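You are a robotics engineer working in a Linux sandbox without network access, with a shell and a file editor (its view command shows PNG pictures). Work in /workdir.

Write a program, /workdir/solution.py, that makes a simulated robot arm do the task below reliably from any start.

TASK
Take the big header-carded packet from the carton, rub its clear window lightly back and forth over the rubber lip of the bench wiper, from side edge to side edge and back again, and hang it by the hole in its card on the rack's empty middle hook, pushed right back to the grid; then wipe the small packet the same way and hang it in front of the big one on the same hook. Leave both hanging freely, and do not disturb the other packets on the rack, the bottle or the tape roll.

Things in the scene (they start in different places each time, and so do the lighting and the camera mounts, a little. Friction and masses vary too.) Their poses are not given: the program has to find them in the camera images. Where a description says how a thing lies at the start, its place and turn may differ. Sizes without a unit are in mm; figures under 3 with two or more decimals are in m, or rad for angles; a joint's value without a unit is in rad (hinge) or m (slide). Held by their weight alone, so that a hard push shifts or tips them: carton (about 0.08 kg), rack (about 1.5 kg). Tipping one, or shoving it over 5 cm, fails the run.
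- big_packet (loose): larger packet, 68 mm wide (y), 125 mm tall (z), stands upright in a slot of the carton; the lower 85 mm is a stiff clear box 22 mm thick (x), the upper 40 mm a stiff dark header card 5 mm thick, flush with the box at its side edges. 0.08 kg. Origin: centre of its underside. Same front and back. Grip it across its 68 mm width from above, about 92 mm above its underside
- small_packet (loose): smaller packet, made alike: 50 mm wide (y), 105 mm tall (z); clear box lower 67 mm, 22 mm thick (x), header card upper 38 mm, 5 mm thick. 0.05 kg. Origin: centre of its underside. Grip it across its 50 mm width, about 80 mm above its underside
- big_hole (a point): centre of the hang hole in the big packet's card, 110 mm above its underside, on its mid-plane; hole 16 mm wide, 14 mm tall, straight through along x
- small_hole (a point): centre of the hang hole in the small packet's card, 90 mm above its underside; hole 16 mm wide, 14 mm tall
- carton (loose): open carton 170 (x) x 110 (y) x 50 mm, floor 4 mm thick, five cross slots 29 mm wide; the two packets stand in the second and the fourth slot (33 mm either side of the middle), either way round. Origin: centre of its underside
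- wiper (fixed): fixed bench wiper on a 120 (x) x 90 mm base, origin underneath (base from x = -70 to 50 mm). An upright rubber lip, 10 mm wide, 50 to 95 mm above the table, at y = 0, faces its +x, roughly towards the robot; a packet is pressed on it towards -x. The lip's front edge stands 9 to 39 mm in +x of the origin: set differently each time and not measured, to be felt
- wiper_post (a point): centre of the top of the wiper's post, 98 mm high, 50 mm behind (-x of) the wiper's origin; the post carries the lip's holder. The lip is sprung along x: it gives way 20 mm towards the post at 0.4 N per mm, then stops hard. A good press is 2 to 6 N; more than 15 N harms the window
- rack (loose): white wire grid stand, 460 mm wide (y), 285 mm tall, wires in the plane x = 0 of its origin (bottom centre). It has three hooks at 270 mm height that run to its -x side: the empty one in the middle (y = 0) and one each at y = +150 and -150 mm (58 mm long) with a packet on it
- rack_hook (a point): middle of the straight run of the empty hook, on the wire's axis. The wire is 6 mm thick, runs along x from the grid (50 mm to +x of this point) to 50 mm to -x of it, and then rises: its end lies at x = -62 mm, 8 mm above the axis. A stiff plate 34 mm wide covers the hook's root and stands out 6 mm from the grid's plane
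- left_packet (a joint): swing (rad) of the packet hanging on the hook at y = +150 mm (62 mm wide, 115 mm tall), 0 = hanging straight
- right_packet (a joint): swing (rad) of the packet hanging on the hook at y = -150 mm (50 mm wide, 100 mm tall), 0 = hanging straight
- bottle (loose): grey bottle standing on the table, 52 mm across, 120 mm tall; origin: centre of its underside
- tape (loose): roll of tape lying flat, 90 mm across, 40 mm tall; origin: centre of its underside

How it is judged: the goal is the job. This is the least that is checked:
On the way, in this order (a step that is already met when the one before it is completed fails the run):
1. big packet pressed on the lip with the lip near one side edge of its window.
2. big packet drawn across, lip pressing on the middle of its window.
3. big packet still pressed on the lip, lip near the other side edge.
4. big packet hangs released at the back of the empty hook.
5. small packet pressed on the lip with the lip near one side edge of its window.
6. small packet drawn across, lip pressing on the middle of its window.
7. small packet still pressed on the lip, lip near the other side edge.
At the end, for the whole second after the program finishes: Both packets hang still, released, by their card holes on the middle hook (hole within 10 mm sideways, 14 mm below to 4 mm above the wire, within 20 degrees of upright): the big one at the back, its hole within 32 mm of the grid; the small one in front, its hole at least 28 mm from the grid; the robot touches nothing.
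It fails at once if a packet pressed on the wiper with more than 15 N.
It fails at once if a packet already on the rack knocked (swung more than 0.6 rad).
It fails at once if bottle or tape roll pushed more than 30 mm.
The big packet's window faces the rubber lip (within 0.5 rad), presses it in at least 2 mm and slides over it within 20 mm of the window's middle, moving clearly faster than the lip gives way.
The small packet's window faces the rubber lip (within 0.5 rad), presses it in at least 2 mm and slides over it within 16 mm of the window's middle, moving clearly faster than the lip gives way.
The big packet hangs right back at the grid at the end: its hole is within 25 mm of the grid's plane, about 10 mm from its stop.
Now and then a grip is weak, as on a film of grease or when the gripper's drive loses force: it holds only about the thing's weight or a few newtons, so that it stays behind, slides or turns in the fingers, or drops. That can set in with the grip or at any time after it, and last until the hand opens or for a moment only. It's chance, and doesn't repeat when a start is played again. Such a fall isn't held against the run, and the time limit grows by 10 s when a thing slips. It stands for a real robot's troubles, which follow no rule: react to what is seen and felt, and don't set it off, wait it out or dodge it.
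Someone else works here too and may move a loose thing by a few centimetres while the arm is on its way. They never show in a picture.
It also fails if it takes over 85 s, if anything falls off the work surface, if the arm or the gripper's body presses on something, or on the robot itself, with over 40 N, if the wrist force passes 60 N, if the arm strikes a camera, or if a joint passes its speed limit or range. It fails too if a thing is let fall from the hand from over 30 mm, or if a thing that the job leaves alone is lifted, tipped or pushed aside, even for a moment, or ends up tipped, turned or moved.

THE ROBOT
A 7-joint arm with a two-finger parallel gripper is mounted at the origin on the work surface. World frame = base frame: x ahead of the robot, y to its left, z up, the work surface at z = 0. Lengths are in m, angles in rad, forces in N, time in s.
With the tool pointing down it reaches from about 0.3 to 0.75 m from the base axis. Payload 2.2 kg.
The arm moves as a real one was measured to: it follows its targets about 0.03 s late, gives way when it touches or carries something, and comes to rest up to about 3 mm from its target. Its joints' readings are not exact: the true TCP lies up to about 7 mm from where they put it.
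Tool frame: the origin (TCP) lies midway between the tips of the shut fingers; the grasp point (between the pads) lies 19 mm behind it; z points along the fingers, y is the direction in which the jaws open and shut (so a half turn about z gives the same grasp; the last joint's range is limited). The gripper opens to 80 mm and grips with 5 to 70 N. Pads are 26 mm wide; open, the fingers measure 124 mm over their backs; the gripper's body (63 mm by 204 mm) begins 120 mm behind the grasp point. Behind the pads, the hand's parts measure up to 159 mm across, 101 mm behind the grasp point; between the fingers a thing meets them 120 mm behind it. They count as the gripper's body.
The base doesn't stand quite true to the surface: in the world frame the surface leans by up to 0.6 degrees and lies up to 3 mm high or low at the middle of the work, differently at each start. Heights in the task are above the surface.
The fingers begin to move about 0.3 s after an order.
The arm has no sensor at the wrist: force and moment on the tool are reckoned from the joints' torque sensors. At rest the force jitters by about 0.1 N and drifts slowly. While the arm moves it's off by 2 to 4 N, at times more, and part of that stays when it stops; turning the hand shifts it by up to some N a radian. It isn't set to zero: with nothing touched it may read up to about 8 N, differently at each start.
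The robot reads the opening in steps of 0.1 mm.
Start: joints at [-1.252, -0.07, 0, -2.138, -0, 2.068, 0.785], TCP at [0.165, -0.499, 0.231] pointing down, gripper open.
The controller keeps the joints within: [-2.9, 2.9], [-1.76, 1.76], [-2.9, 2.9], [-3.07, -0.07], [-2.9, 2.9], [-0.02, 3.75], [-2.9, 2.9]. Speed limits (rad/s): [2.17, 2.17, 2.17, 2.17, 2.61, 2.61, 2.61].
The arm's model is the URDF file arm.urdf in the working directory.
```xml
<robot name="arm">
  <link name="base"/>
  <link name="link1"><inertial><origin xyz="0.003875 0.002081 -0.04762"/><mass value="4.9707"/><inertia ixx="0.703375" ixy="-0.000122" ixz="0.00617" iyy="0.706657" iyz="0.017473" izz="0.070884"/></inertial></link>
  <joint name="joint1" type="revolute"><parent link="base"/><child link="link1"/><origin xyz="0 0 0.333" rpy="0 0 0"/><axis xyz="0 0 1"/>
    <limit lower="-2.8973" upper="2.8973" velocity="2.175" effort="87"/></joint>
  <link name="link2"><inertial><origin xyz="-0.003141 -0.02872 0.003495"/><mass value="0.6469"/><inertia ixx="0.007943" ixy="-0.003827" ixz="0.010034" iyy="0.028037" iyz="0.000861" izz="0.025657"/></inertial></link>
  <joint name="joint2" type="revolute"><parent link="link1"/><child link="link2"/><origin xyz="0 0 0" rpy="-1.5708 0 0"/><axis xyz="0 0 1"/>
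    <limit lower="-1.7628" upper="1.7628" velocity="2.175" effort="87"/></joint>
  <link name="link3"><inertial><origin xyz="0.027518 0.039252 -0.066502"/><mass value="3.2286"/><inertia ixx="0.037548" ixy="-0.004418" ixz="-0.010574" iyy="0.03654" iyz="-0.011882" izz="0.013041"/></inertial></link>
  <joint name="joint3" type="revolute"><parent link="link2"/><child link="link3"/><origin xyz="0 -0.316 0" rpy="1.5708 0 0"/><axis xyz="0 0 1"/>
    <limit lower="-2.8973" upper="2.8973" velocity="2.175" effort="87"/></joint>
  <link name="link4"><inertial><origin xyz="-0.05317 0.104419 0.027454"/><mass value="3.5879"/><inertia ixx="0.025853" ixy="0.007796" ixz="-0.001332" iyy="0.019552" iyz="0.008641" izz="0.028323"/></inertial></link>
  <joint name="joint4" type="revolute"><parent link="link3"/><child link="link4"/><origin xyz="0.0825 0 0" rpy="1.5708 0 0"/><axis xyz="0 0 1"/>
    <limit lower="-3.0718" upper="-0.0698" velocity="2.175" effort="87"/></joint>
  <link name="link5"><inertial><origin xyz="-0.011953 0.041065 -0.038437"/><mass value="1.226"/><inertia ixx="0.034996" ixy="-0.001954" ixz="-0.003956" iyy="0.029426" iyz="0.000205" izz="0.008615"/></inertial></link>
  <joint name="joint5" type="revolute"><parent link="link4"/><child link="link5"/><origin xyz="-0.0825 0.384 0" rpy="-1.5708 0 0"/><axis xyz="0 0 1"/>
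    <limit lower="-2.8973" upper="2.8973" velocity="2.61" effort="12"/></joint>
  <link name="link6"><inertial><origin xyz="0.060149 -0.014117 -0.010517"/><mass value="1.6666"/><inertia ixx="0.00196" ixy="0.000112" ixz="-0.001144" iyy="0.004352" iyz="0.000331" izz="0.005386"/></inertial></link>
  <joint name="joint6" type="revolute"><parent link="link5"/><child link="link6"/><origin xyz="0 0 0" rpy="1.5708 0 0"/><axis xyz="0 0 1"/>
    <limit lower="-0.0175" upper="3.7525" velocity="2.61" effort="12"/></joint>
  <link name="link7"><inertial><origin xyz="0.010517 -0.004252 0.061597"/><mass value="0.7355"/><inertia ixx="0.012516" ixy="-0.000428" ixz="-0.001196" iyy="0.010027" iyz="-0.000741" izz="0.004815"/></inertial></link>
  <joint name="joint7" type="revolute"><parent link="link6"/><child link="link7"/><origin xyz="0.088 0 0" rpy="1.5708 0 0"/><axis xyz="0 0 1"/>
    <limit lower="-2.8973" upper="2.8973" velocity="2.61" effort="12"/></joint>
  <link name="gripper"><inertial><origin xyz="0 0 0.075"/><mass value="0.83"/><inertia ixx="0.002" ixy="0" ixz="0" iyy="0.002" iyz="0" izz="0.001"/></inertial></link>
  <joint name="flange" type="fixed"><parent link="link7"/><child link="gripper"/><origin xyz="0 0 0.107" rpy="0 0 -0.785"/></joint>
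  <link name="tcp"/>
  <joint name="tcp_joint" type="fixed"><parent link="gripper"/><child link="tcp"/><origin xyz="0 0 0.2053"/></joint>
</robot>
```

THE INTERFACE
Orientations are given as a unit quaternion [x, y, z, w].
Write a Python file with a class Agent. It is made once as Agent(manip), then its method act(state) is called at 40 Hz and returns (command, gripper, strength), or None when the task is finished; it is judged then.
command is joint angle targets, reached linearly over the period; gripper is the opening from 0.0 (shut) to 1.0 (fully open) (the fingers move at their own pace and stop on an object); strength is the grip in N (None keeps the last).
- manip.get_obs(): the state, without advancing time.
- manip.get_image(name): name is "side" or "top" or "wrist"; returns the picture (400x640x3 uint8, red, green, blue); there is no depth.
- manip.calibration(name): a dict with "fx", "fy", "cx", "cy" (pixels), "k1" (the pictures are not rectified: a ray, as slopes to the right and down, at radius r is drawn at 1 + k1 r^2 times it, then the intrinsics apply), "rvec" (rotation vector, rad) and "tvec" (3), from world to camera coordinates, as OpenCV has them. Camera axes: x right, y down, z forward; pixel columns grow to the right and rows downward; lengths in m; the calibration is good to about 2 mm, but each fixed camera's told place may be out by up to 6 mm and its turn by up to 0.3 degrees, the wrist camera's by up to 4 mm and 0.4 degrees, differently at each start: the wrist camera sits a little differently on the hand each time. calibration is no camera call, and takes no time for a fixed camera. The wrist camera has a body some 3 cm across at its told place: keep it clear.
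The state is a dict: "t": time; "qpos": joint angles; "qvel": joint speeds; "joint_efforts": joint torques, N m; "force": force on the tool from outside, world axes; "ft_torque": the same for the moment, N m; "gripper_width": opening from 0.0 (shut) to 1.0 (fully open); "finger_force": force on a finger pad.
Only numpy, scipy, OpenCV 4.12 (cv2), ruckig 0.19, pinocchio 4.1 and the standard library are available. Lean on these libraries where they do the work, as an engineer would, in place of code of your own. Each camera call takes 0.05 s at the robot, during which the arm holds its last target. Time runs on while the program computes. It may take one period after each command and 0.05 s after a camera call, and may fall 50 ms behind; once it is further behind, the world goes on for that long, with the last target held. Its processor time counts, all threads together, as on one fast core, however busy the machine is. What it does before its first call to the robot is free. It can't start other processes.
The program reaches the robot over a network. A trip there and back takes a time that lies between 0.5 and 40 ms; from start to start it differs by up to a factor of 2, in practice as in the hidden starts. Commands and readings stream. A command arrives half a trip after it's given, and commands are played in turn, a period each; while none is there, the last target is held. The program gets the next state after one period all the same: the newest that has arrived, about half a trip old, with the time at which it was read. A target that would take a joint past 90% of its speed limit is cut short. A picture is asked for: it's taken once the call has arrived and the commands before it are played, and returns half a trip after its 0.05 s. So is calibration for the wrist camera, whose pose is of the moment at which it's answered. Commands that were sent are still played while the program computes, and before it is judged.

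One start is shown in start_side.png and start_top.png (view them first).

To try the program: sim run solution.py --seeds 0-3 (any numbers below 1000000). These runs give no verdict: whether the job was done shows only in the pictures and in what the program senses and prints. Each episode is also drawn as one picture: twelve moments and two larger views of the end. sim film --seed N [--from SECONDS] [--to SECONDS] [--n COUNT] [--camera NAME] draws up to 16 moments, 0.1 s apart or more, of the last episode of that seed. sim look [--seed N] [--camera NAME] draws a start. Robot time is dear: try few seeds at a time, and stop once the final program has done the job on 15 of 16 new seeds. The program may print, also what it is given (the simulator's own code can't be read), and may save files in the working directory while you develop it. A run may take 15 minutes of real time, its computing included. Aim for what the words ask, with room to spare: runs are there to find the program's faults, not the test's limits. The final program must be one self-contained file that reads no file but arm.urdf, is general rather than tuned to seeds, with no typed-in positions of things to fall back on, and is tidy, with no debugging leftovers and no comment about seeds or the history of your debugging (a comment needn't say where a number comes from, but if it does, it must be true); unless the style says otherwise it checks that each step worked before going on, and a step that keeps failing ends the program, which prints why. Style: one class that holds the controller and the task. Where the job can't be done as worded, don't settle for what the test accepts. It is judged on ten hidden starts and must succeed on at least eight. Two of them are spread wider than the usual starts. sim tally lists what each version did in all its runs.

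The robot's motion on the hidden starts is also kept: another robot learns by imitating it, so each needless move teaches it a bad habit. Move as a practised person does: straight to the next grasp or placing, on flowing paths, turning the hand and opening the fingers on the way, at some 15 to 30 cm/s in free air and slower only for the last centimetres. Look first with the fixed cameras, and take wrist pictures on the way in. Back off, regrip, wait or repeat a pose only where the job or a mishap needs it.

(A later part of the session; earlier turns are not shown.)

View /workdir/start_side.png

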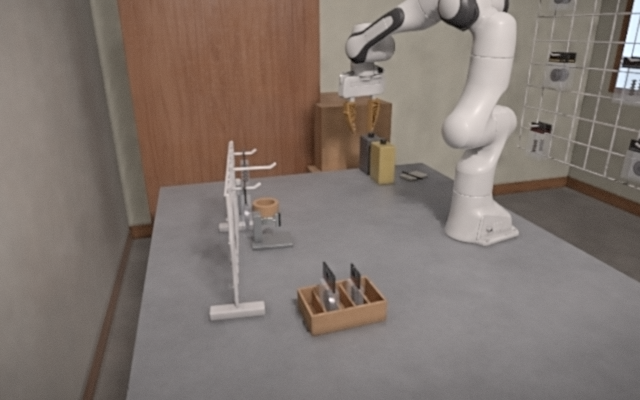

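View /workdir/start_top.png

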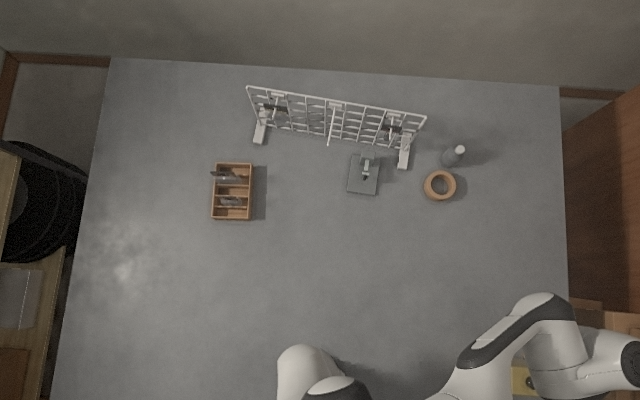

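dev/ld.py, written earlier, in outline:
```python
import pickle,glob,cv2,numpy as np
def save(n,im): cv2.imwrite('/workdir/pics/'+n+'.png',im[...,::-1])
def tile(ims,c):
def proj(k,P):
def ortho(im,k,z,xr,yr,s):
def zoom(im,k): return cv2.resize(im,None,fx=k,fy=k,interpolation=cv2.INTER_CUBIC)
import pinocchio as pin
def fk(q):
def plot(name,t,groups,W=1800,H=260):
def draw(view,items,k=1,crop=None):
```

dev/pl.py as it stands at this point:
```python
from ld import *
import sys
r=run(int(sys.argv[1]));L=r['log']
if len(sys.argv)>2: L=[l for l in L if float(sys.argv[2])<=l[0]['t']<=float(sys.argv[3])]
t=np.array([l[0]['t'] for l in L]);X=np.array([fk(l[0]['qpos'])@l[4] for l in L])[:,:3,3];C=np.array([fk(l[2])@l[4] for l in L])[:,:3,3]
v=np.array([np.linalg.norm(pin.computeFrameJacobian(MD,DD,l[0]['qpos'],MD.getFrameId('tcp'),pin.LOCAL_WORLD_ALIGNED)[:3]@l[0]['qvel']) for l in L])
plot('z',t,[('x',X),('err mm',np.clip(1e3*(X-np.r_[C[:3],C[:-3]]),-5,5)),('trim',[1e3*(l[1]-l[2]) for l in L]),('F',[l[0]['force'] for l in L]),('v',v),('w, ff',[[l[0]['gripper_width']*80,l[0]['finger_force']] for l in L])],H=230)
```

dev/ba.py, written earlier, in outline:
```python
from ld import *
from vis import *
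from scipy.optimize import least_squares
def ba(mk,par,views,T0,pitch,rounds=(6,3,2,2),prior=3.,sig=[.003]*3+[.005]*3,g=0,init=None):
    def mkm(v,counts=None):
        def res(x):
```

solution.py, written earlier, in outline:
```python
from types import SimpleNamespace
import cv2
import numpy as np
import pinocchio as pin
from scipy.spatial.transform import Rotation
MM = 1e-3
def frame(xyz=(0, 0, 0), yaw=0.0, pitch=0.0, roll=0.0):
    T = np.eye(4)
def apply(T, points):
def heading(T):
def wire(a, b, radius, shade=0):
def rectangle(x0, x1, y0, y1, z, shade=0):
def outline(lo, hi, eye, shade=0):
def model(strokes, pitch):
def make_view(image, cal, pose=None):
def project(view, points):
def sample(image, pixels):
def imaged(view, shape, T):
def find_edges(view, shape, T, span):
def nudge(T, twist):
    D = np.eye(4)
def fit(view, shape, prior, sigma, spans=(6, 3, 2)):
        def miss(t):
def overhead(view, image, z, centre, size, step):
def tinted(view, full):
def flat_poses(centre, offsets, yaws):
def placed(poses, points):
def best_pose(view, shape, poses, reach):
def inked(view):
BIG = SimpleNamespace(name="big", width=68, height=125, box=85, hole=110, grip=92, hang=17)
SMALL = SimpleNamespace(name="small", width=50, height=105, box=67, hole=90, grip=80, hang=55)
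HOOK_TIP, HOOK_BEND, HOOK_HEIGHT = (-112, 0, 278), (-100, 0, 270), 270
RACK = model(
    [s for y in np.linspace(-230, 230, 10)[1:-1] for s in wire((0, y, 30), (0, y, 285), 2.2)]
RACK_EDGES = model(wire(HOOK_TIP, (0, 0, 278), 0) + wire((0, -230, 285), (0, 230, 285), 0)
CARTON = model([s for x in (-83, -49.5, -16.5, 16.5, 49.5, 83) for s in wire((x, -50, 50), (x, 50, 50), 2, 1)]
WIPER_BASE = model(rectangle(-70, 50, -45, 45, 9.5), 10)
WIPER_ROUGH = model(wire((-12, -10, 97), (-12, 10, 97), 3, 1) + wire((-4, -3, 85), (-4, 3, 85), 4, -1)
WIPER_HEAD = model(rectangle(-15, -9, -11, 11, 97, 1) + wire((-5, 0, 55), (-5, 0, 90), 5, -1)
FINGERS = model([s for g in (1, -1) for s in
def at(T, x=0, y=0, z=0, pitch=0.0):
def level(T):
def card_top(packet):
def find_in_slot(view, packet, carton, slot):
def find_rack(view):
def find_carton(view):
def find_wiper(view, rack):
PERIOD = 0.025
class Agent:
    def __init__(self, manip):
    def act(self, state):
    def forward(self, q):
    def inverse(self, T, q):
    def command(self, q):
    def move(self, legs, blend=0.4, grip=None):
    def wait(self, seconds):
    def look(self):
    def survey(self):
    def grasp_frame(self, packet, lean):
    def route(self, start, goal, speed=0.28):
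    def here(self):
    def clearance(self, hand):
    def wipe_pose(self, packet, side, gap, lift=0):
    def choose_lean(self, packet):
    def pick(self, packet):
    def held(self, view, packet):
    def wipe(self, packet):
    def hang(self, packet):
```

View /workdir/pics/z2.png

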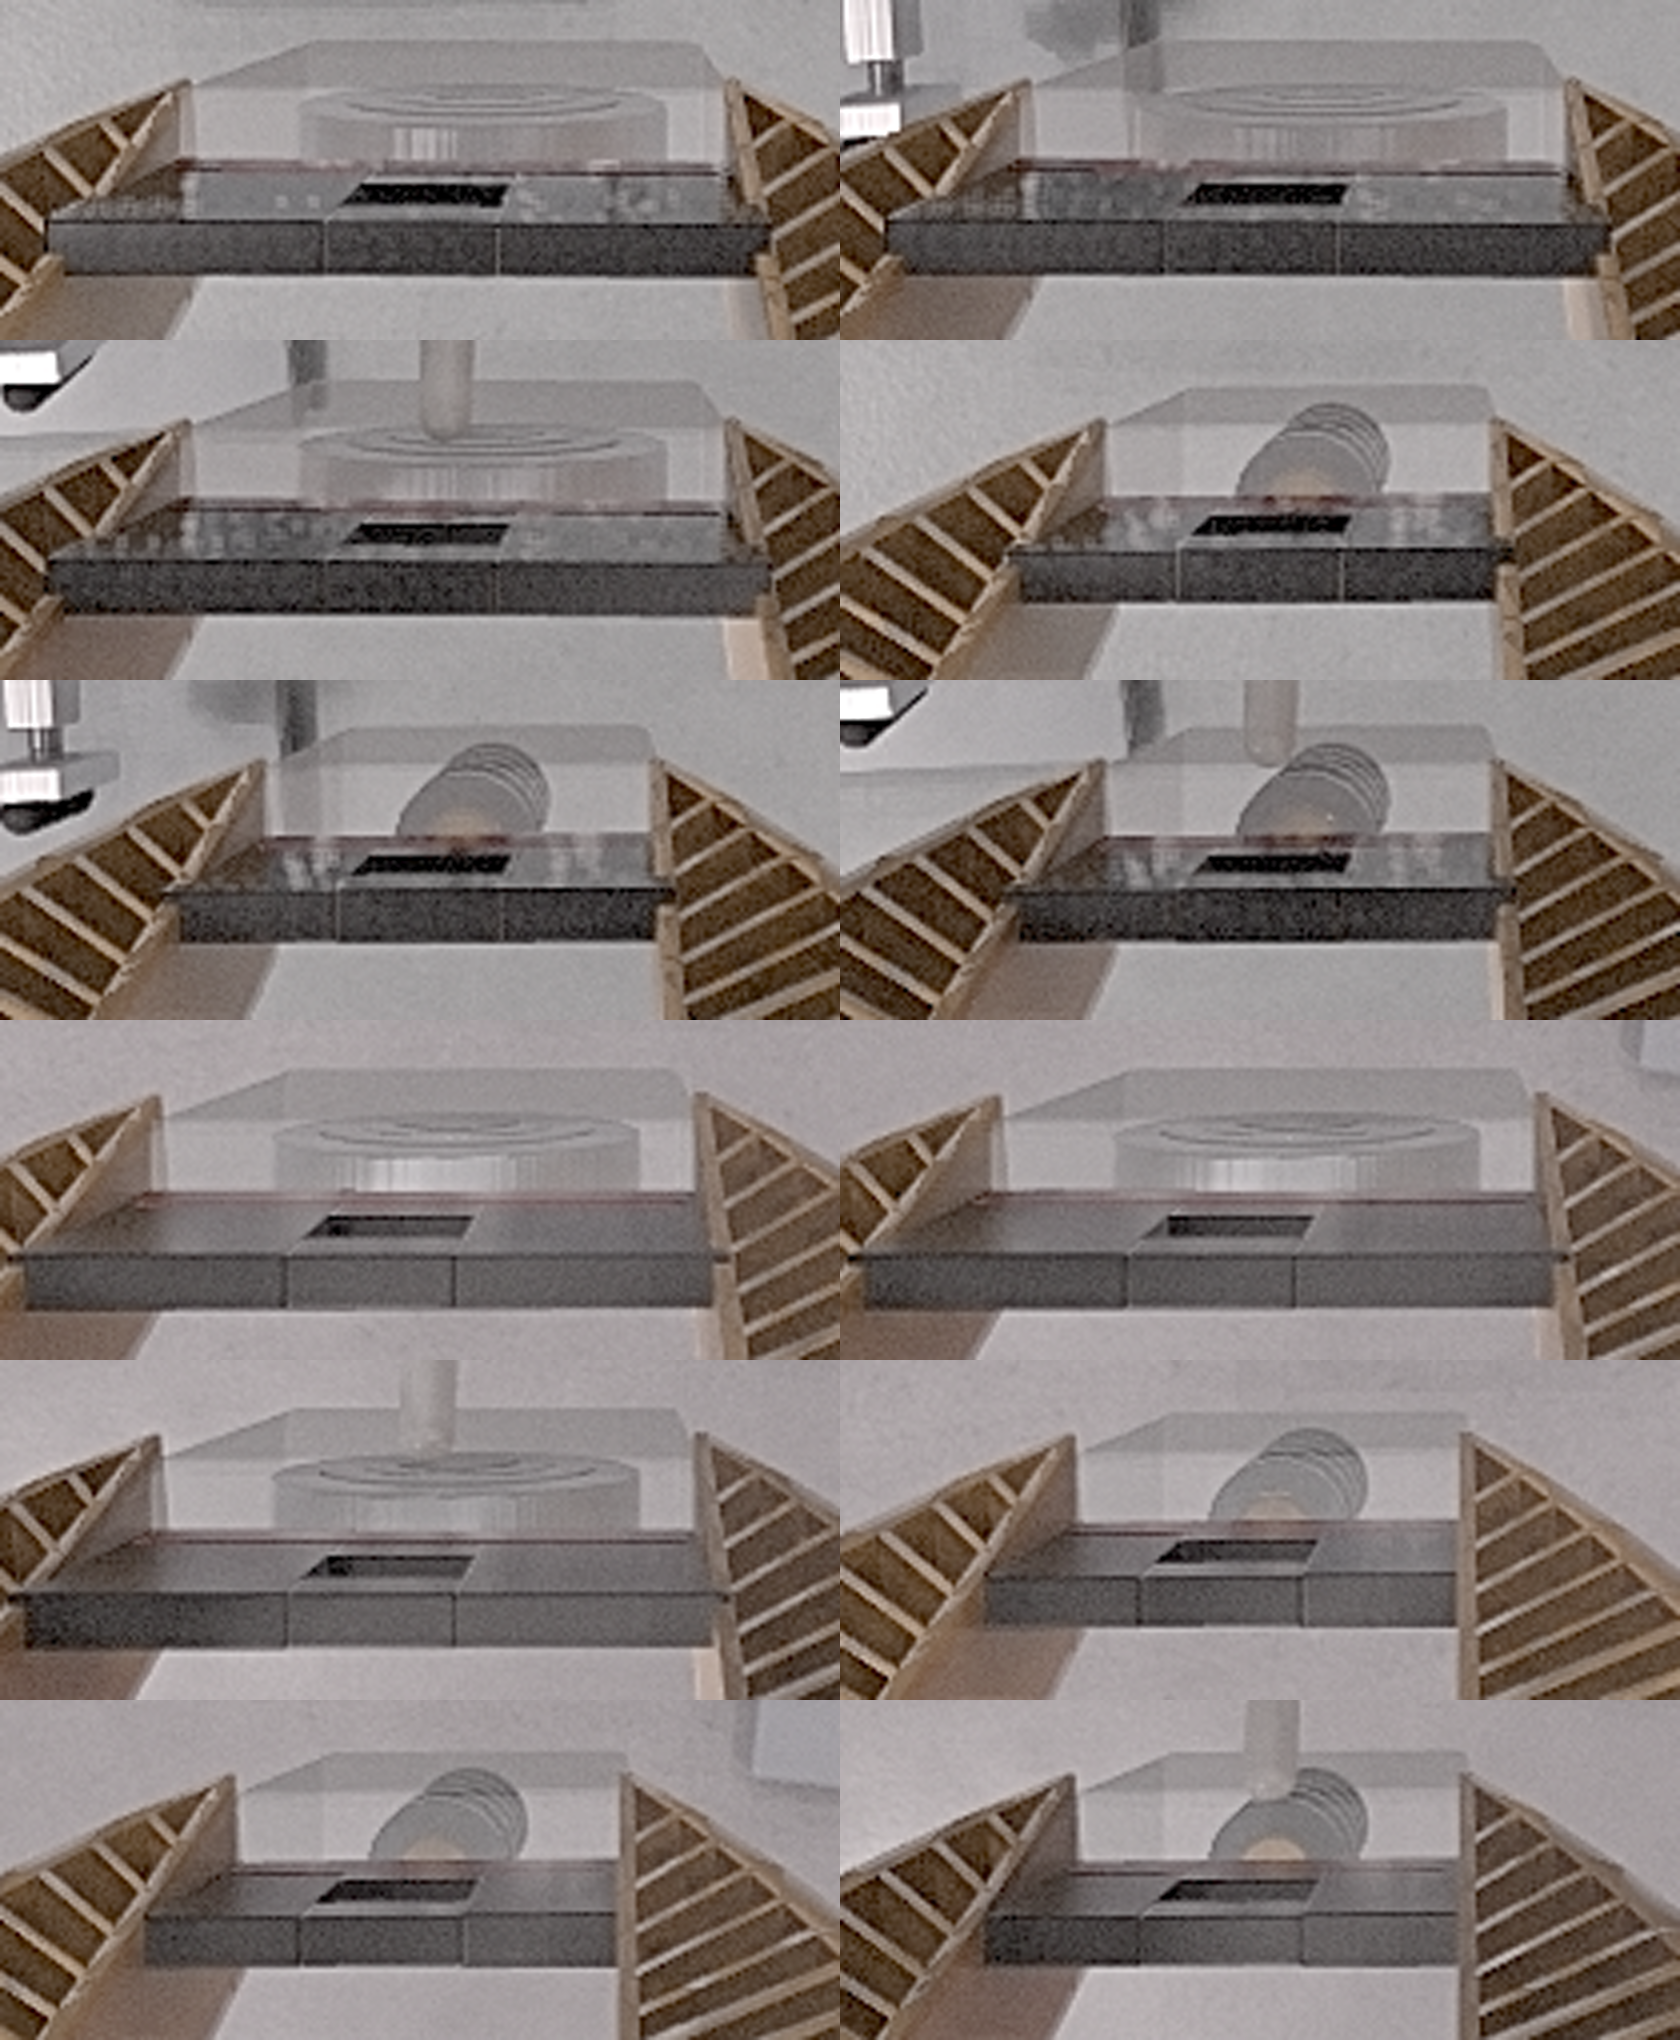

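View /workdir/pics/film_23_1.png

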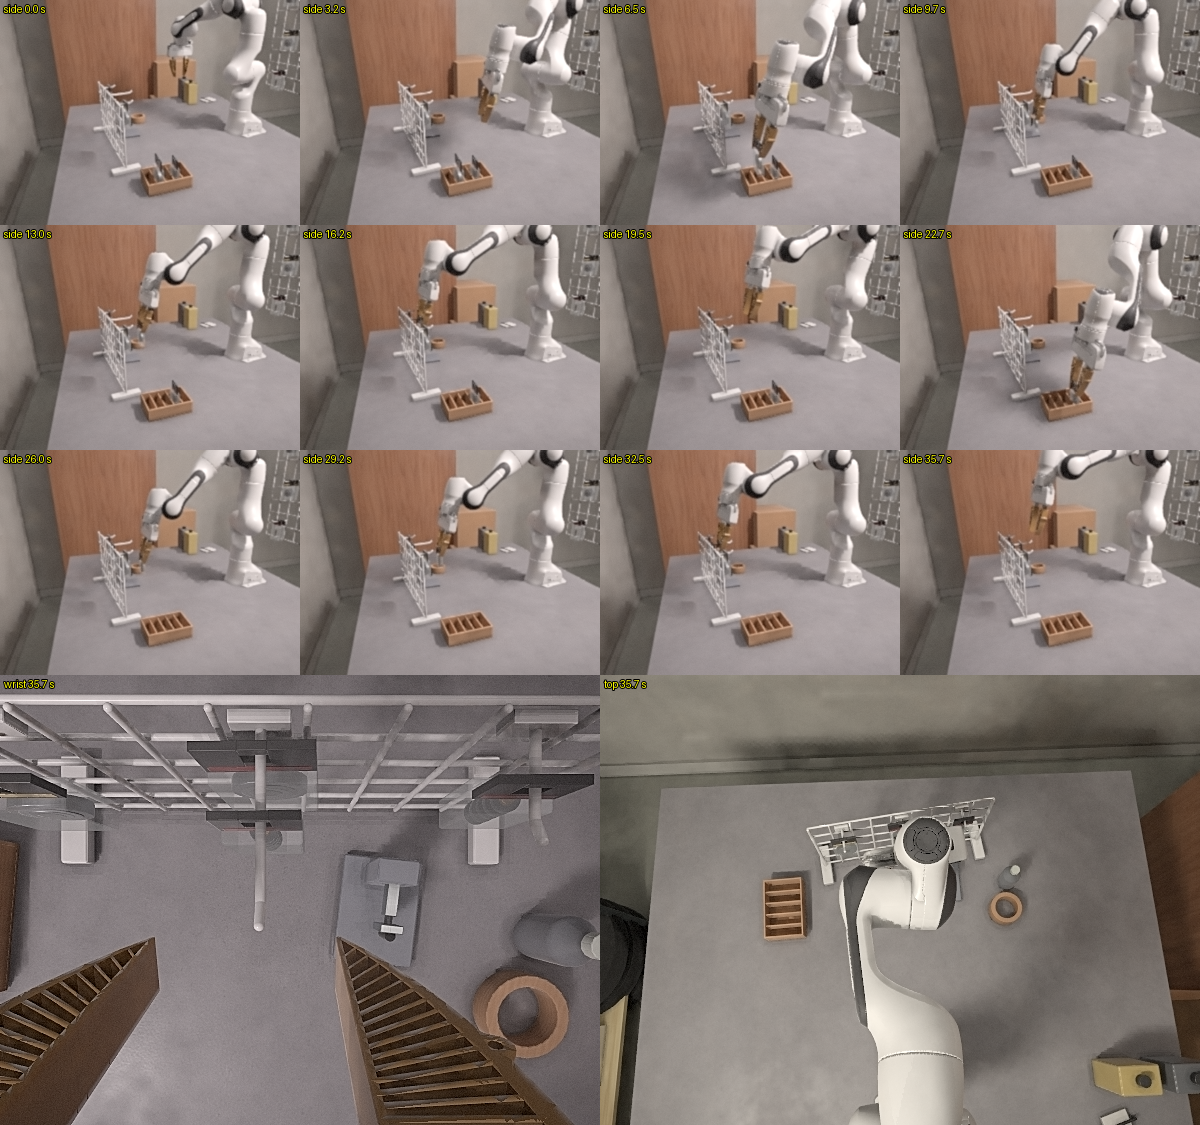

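```bash
cd /workdir/dev; cat > idn.py <<'E'
from ld import *
from scipy.signal import savgol_filter as sg
np.set_printoptions(suppress=True,precision=3,linewidth=160)
import sys
for n in map(int,sys.argv[1:]):
  L=run(n)['log'];t=np.array([l[0]['t'] for l in L]);Q=np.array([l[0]['qpos'] for l in L]);V=np.array([l[0]['qvel'] for l in L]);C=np.array([l[1] for l in L])
  A=np.gradient(V,t,axis=0);tau=np.array([pin.rnea(MD,DD,q,v,a)-pin.computeGeneralizedGravity(MD,DD,q) for q,v,a in zip(Q,V,A)])
  ok=np.convolve(np.r_[0,np.diff(t)>.03],np.ones(9),'same')==0;ok&=np.array([l[0]['finger_force']<1 or abs(l[0]['qvel']).max()>.3 for l in L])
  best=[]
  for d in np.arange(.025,.09,.005):
    Cd=np.array([np.interp(t-d,t,c) for c in C.T]).T;out=[]
    for j in range(7):
        X=np.c_[tau[:,j],A[:,j],V[:,j],np.tanh(V[:,j]/.02),np.ones(len(t))][ok];y=(Cd-Q)[ok,j];w=np.linalg.lstsq(X,y,rcond=None)[0]
        out.append(np.r_[w*1e3,np.std(y-X@w)*1e3,np.std(y)*1e3])
    best.append((np.array(out)[:,5].sum(),d,np.array(out)))
  b=min(best,key=lambda b:b[0]);print(b[1]);print(b[2])
E
python3 idn.py 0 1; python3 pl.py 1 12 19
```

View /workdir/pics/z.png

```text
0.030000000000000002
[[   0.506    1.751   34.628    1.934    0.967    1.52    11.197]
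 [   0.241    3.754   35.662    2.275   -1.423    1.892   16.658]
 [   0.99     3.029   15.355    0.868   -1.786    3.781    3.929]
 [  -0.473    3.596   44.214    1.307    0.538    1.9     18.388]
 [   2.626    1.317   48.836    3.674    0.71     1.703    9.592]
 [ -17.291    1.823   39.695    2.404   -1.004    3.372   17.642]
 [-284.302    1.565   30.424    4.719   -0.486    2.788   17.166]]
0.035
[[   1.515    0.052   30.997    1.588    0.754    1.369   12.053]
 [   0.435    3.357   31.459    2.232   -1.18     1.883   15.412]
 [   0.607    4.82   -19.587    4.054   -0.711    4.662    4.902]
 [  -0.382    3.363   39.97     1.473    0.381    1.685   16.798]
 [   1.668    1.471   40.53     4.464   -0.34     1.935    8.836]
 [ -15.658    1.753   35.91     1.544   -0.947    3.394   14.062]
 [-127.767    1.732   30.562    4.391    0.516    2.388   14.347]]
```

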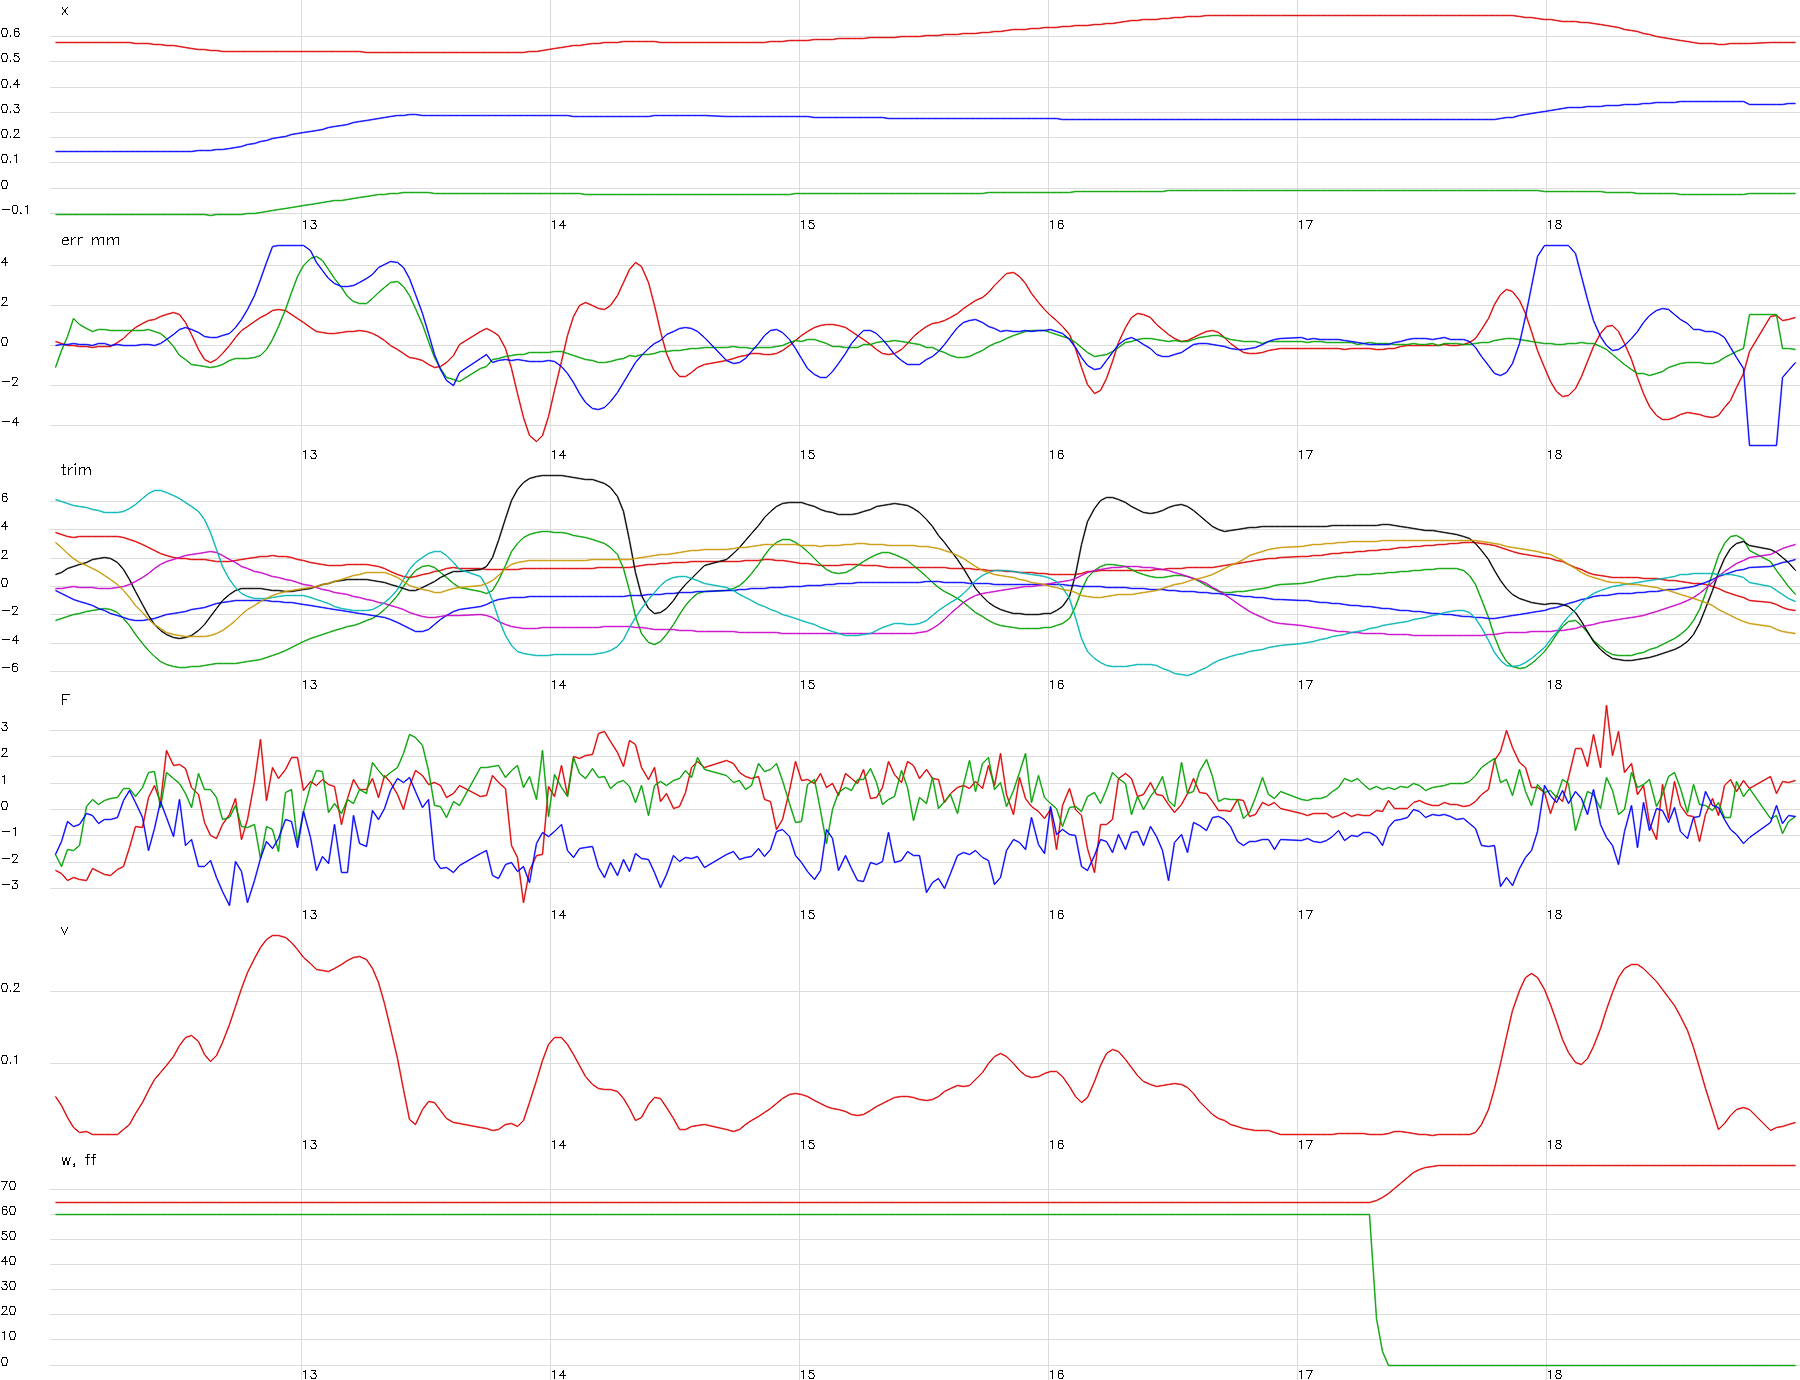

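```bash
cd /workdir/dev; cat > off.py <<'E'
from ld import *
import sys;sys.path.insert(0,'/workdir')
from solution import *
np.set_printoptions(suppress=True,precision=2,linewidth=160)
def wv(r,i):
    p=r['pics'][i];return make_view(p['im'],r['cals']['wrist'],fk(p['st']['qpos'])@p['mount']),p
E
cat > t2.py <<'E'
from off import *
RIM=model(rectangle(-85,85,-55,55,50,1),15)
C2=model(rectangle(-85,85,-55,55,50,0)+rectangle(-81,81,-51,51,50,-1)+[s for x in (-49.5,-16.5,16.5,49.5) for s in wire((x, -50, 50), (x, 50, 50), 2, 1)],12)
ims=[]
for n,i in ((0,2),(0,8),(1,2),(1,8),(2,2),(3,2)):
    r=run(n);v,p=wv(r,i);C=p['carton']
    T,s=best_pose(tinted(v,.15),RIM,flat_poses(C[:3,3],[np.arange(-.06,.061,.003)]*2,heading(C)+np.array([0])),.003)
    for M in (CARTON,C2):
        T2,g=fit(v,M,T,[.004,.004,.005,.005,.005,.03],(5,3,2,2));print(n,i,round(s,2),T[:3,3]*1e3,round(g,2),T2[:3,3]*1e3,heading(T2))
    ims.append(draw(v,[(C2,T2)],3,((300,190),110)))
save('z',tile(ims,3))
from ba import ba
def wip(p):
    e=p.e
    return rectangle(-70+p.i,50-p.i,-45+p.i,45-p.i,p.bz)+rectangle(-50-p.px,-50+p.px,-p.py,p.py,98)+wire((-36,0,p.az),(e-24,0,p.az),6,1)+2*rectangle(e-p.h0,e-p.h1,-p.hy,p.hy,p.hz,1)+3*wire((e-5,0,55),(e-5,0,90),5,-1)
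L,P=pickle.load(open('../data/survey.pkl','rb'))
V=[make_view(P[i]['im'],P[i]['cal']) for i in (5,6,7,8,9,10,11,13,14)]
c=np.array([.5512,.0005,0.001]);yaw=.187;T0=frame(c+.05*np.array([np.cos(yaw),np.sin(yaw),0]),yaw+np.pi)
sh,Ts=ba(wip,dict(e=28,i=1,bz=10,px=12,py=19,az=83,h0=15,h1=9,hy=11,hz=97),V,T0,6,rounds=(6,4,3,2,2),prior=2)
ims=[]
for n,i in ((0,3),(0,9),(1,3),(1,9)):
    r=run(n);v,p=wv(r,i);T=r['pics'][i+1]['lip'];ims.append(draw(v,[(WIPER_HEAD,T)],5,(project(v,apply(T,[-.02,0,.08])),85)))
save('z2',tile(ims,2))
E
python3 t2.py
```

View /workdir/pics/z.png

View /workdir/pics/z2.png

```text
0 2 0.94 [ 471.42 -377.74    0.01] 0.84 [ 470.88 -377.08    2.36] 0.1981185099904079
0 2 0.94 [ 471.42 -377.74    0.01] 0.9 [ 470.95 -377.12    2.84] 0.19729619478163174
0 8 1.0 [ 470.88 -377.      2.13] 0.8 [ 471.68 -377.27    0.39] 0.19108184280219517
0 8 1.0 [ 470.88 -377.      2.13] 0.79 [ 471.38 -377.91    3.07] 0.1907361512653668
1 2 0.97 [539.05 342.34   0.06] 0.68 [537.88 341.56   1.69] 0.04869774979735363
1 2 0.97 [539.05 342.34   0.06] 0.79 [537.9  341.56   1.75] 0.048804748121496634
1 8 1.0 [539.19 341.23   1.46] 0.74 [537.5  341.89   1.77] 0.04874191270733106
1 8 1.0 [539.19 341.23   1.46] 0.83 [537.51 341.9    1.73] 0.048781614142243496
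2 2 0.94 [ 434.12 -282.13   -0.01] 0.83 [ 433.27 -280.06   -0.89] -0.20964813869704996
2 2 0.94 [ 434.12 -282.13   -0.01] 0.85 [ 433.3  -280.14   -0.64] -0.20910263241910532
3 2 0.94 [463.32 259.81   0.05] 0.63 [463.43 258.74  -1.16] -0.38293951868672943
3 2 0.94 [463.32 259.81   0.05] 0.8 [463.77 258.41   1.2 ] -0.3787768743194313
{'e': 27.89, 'i': 0.2, 'bz': 9.88, 'px': 11.53, 'py': 19.07, 'az': 83.56, 'h0': 15.89, 'h1': 8.93, 'hy': 10.92, 'hz': 96.6} med 0.10566697189716047
[-0.8  0.2 -1.1  7.1 10.9 -1.7]
[[-0.8 -0.5  2.8 -3.7  2.7  0.4]
 [-0.2  0.2  0.5  1.1 -0.8 -0.3]
 [-0.1  0.6 -0.1  2.9 -2.2 -0.5]
 [-0.5  1.4 -0.3  3.3 -1.3 -4.2]
 [ 0.1 -0.8  0.4 -0.  -0.9  1.4]
 [-0.4 -1.2  0.5 -4.5  0.7  1.8]
 [ 1.  -3.8  0.8 -1.6  4.7  9.2]
 [ 0.3  0.8 -2.7 -0.1 -8.3 -2. ]
 [ 0.4  2.3 -2.1  1.9  2.8 -1.7]]
```

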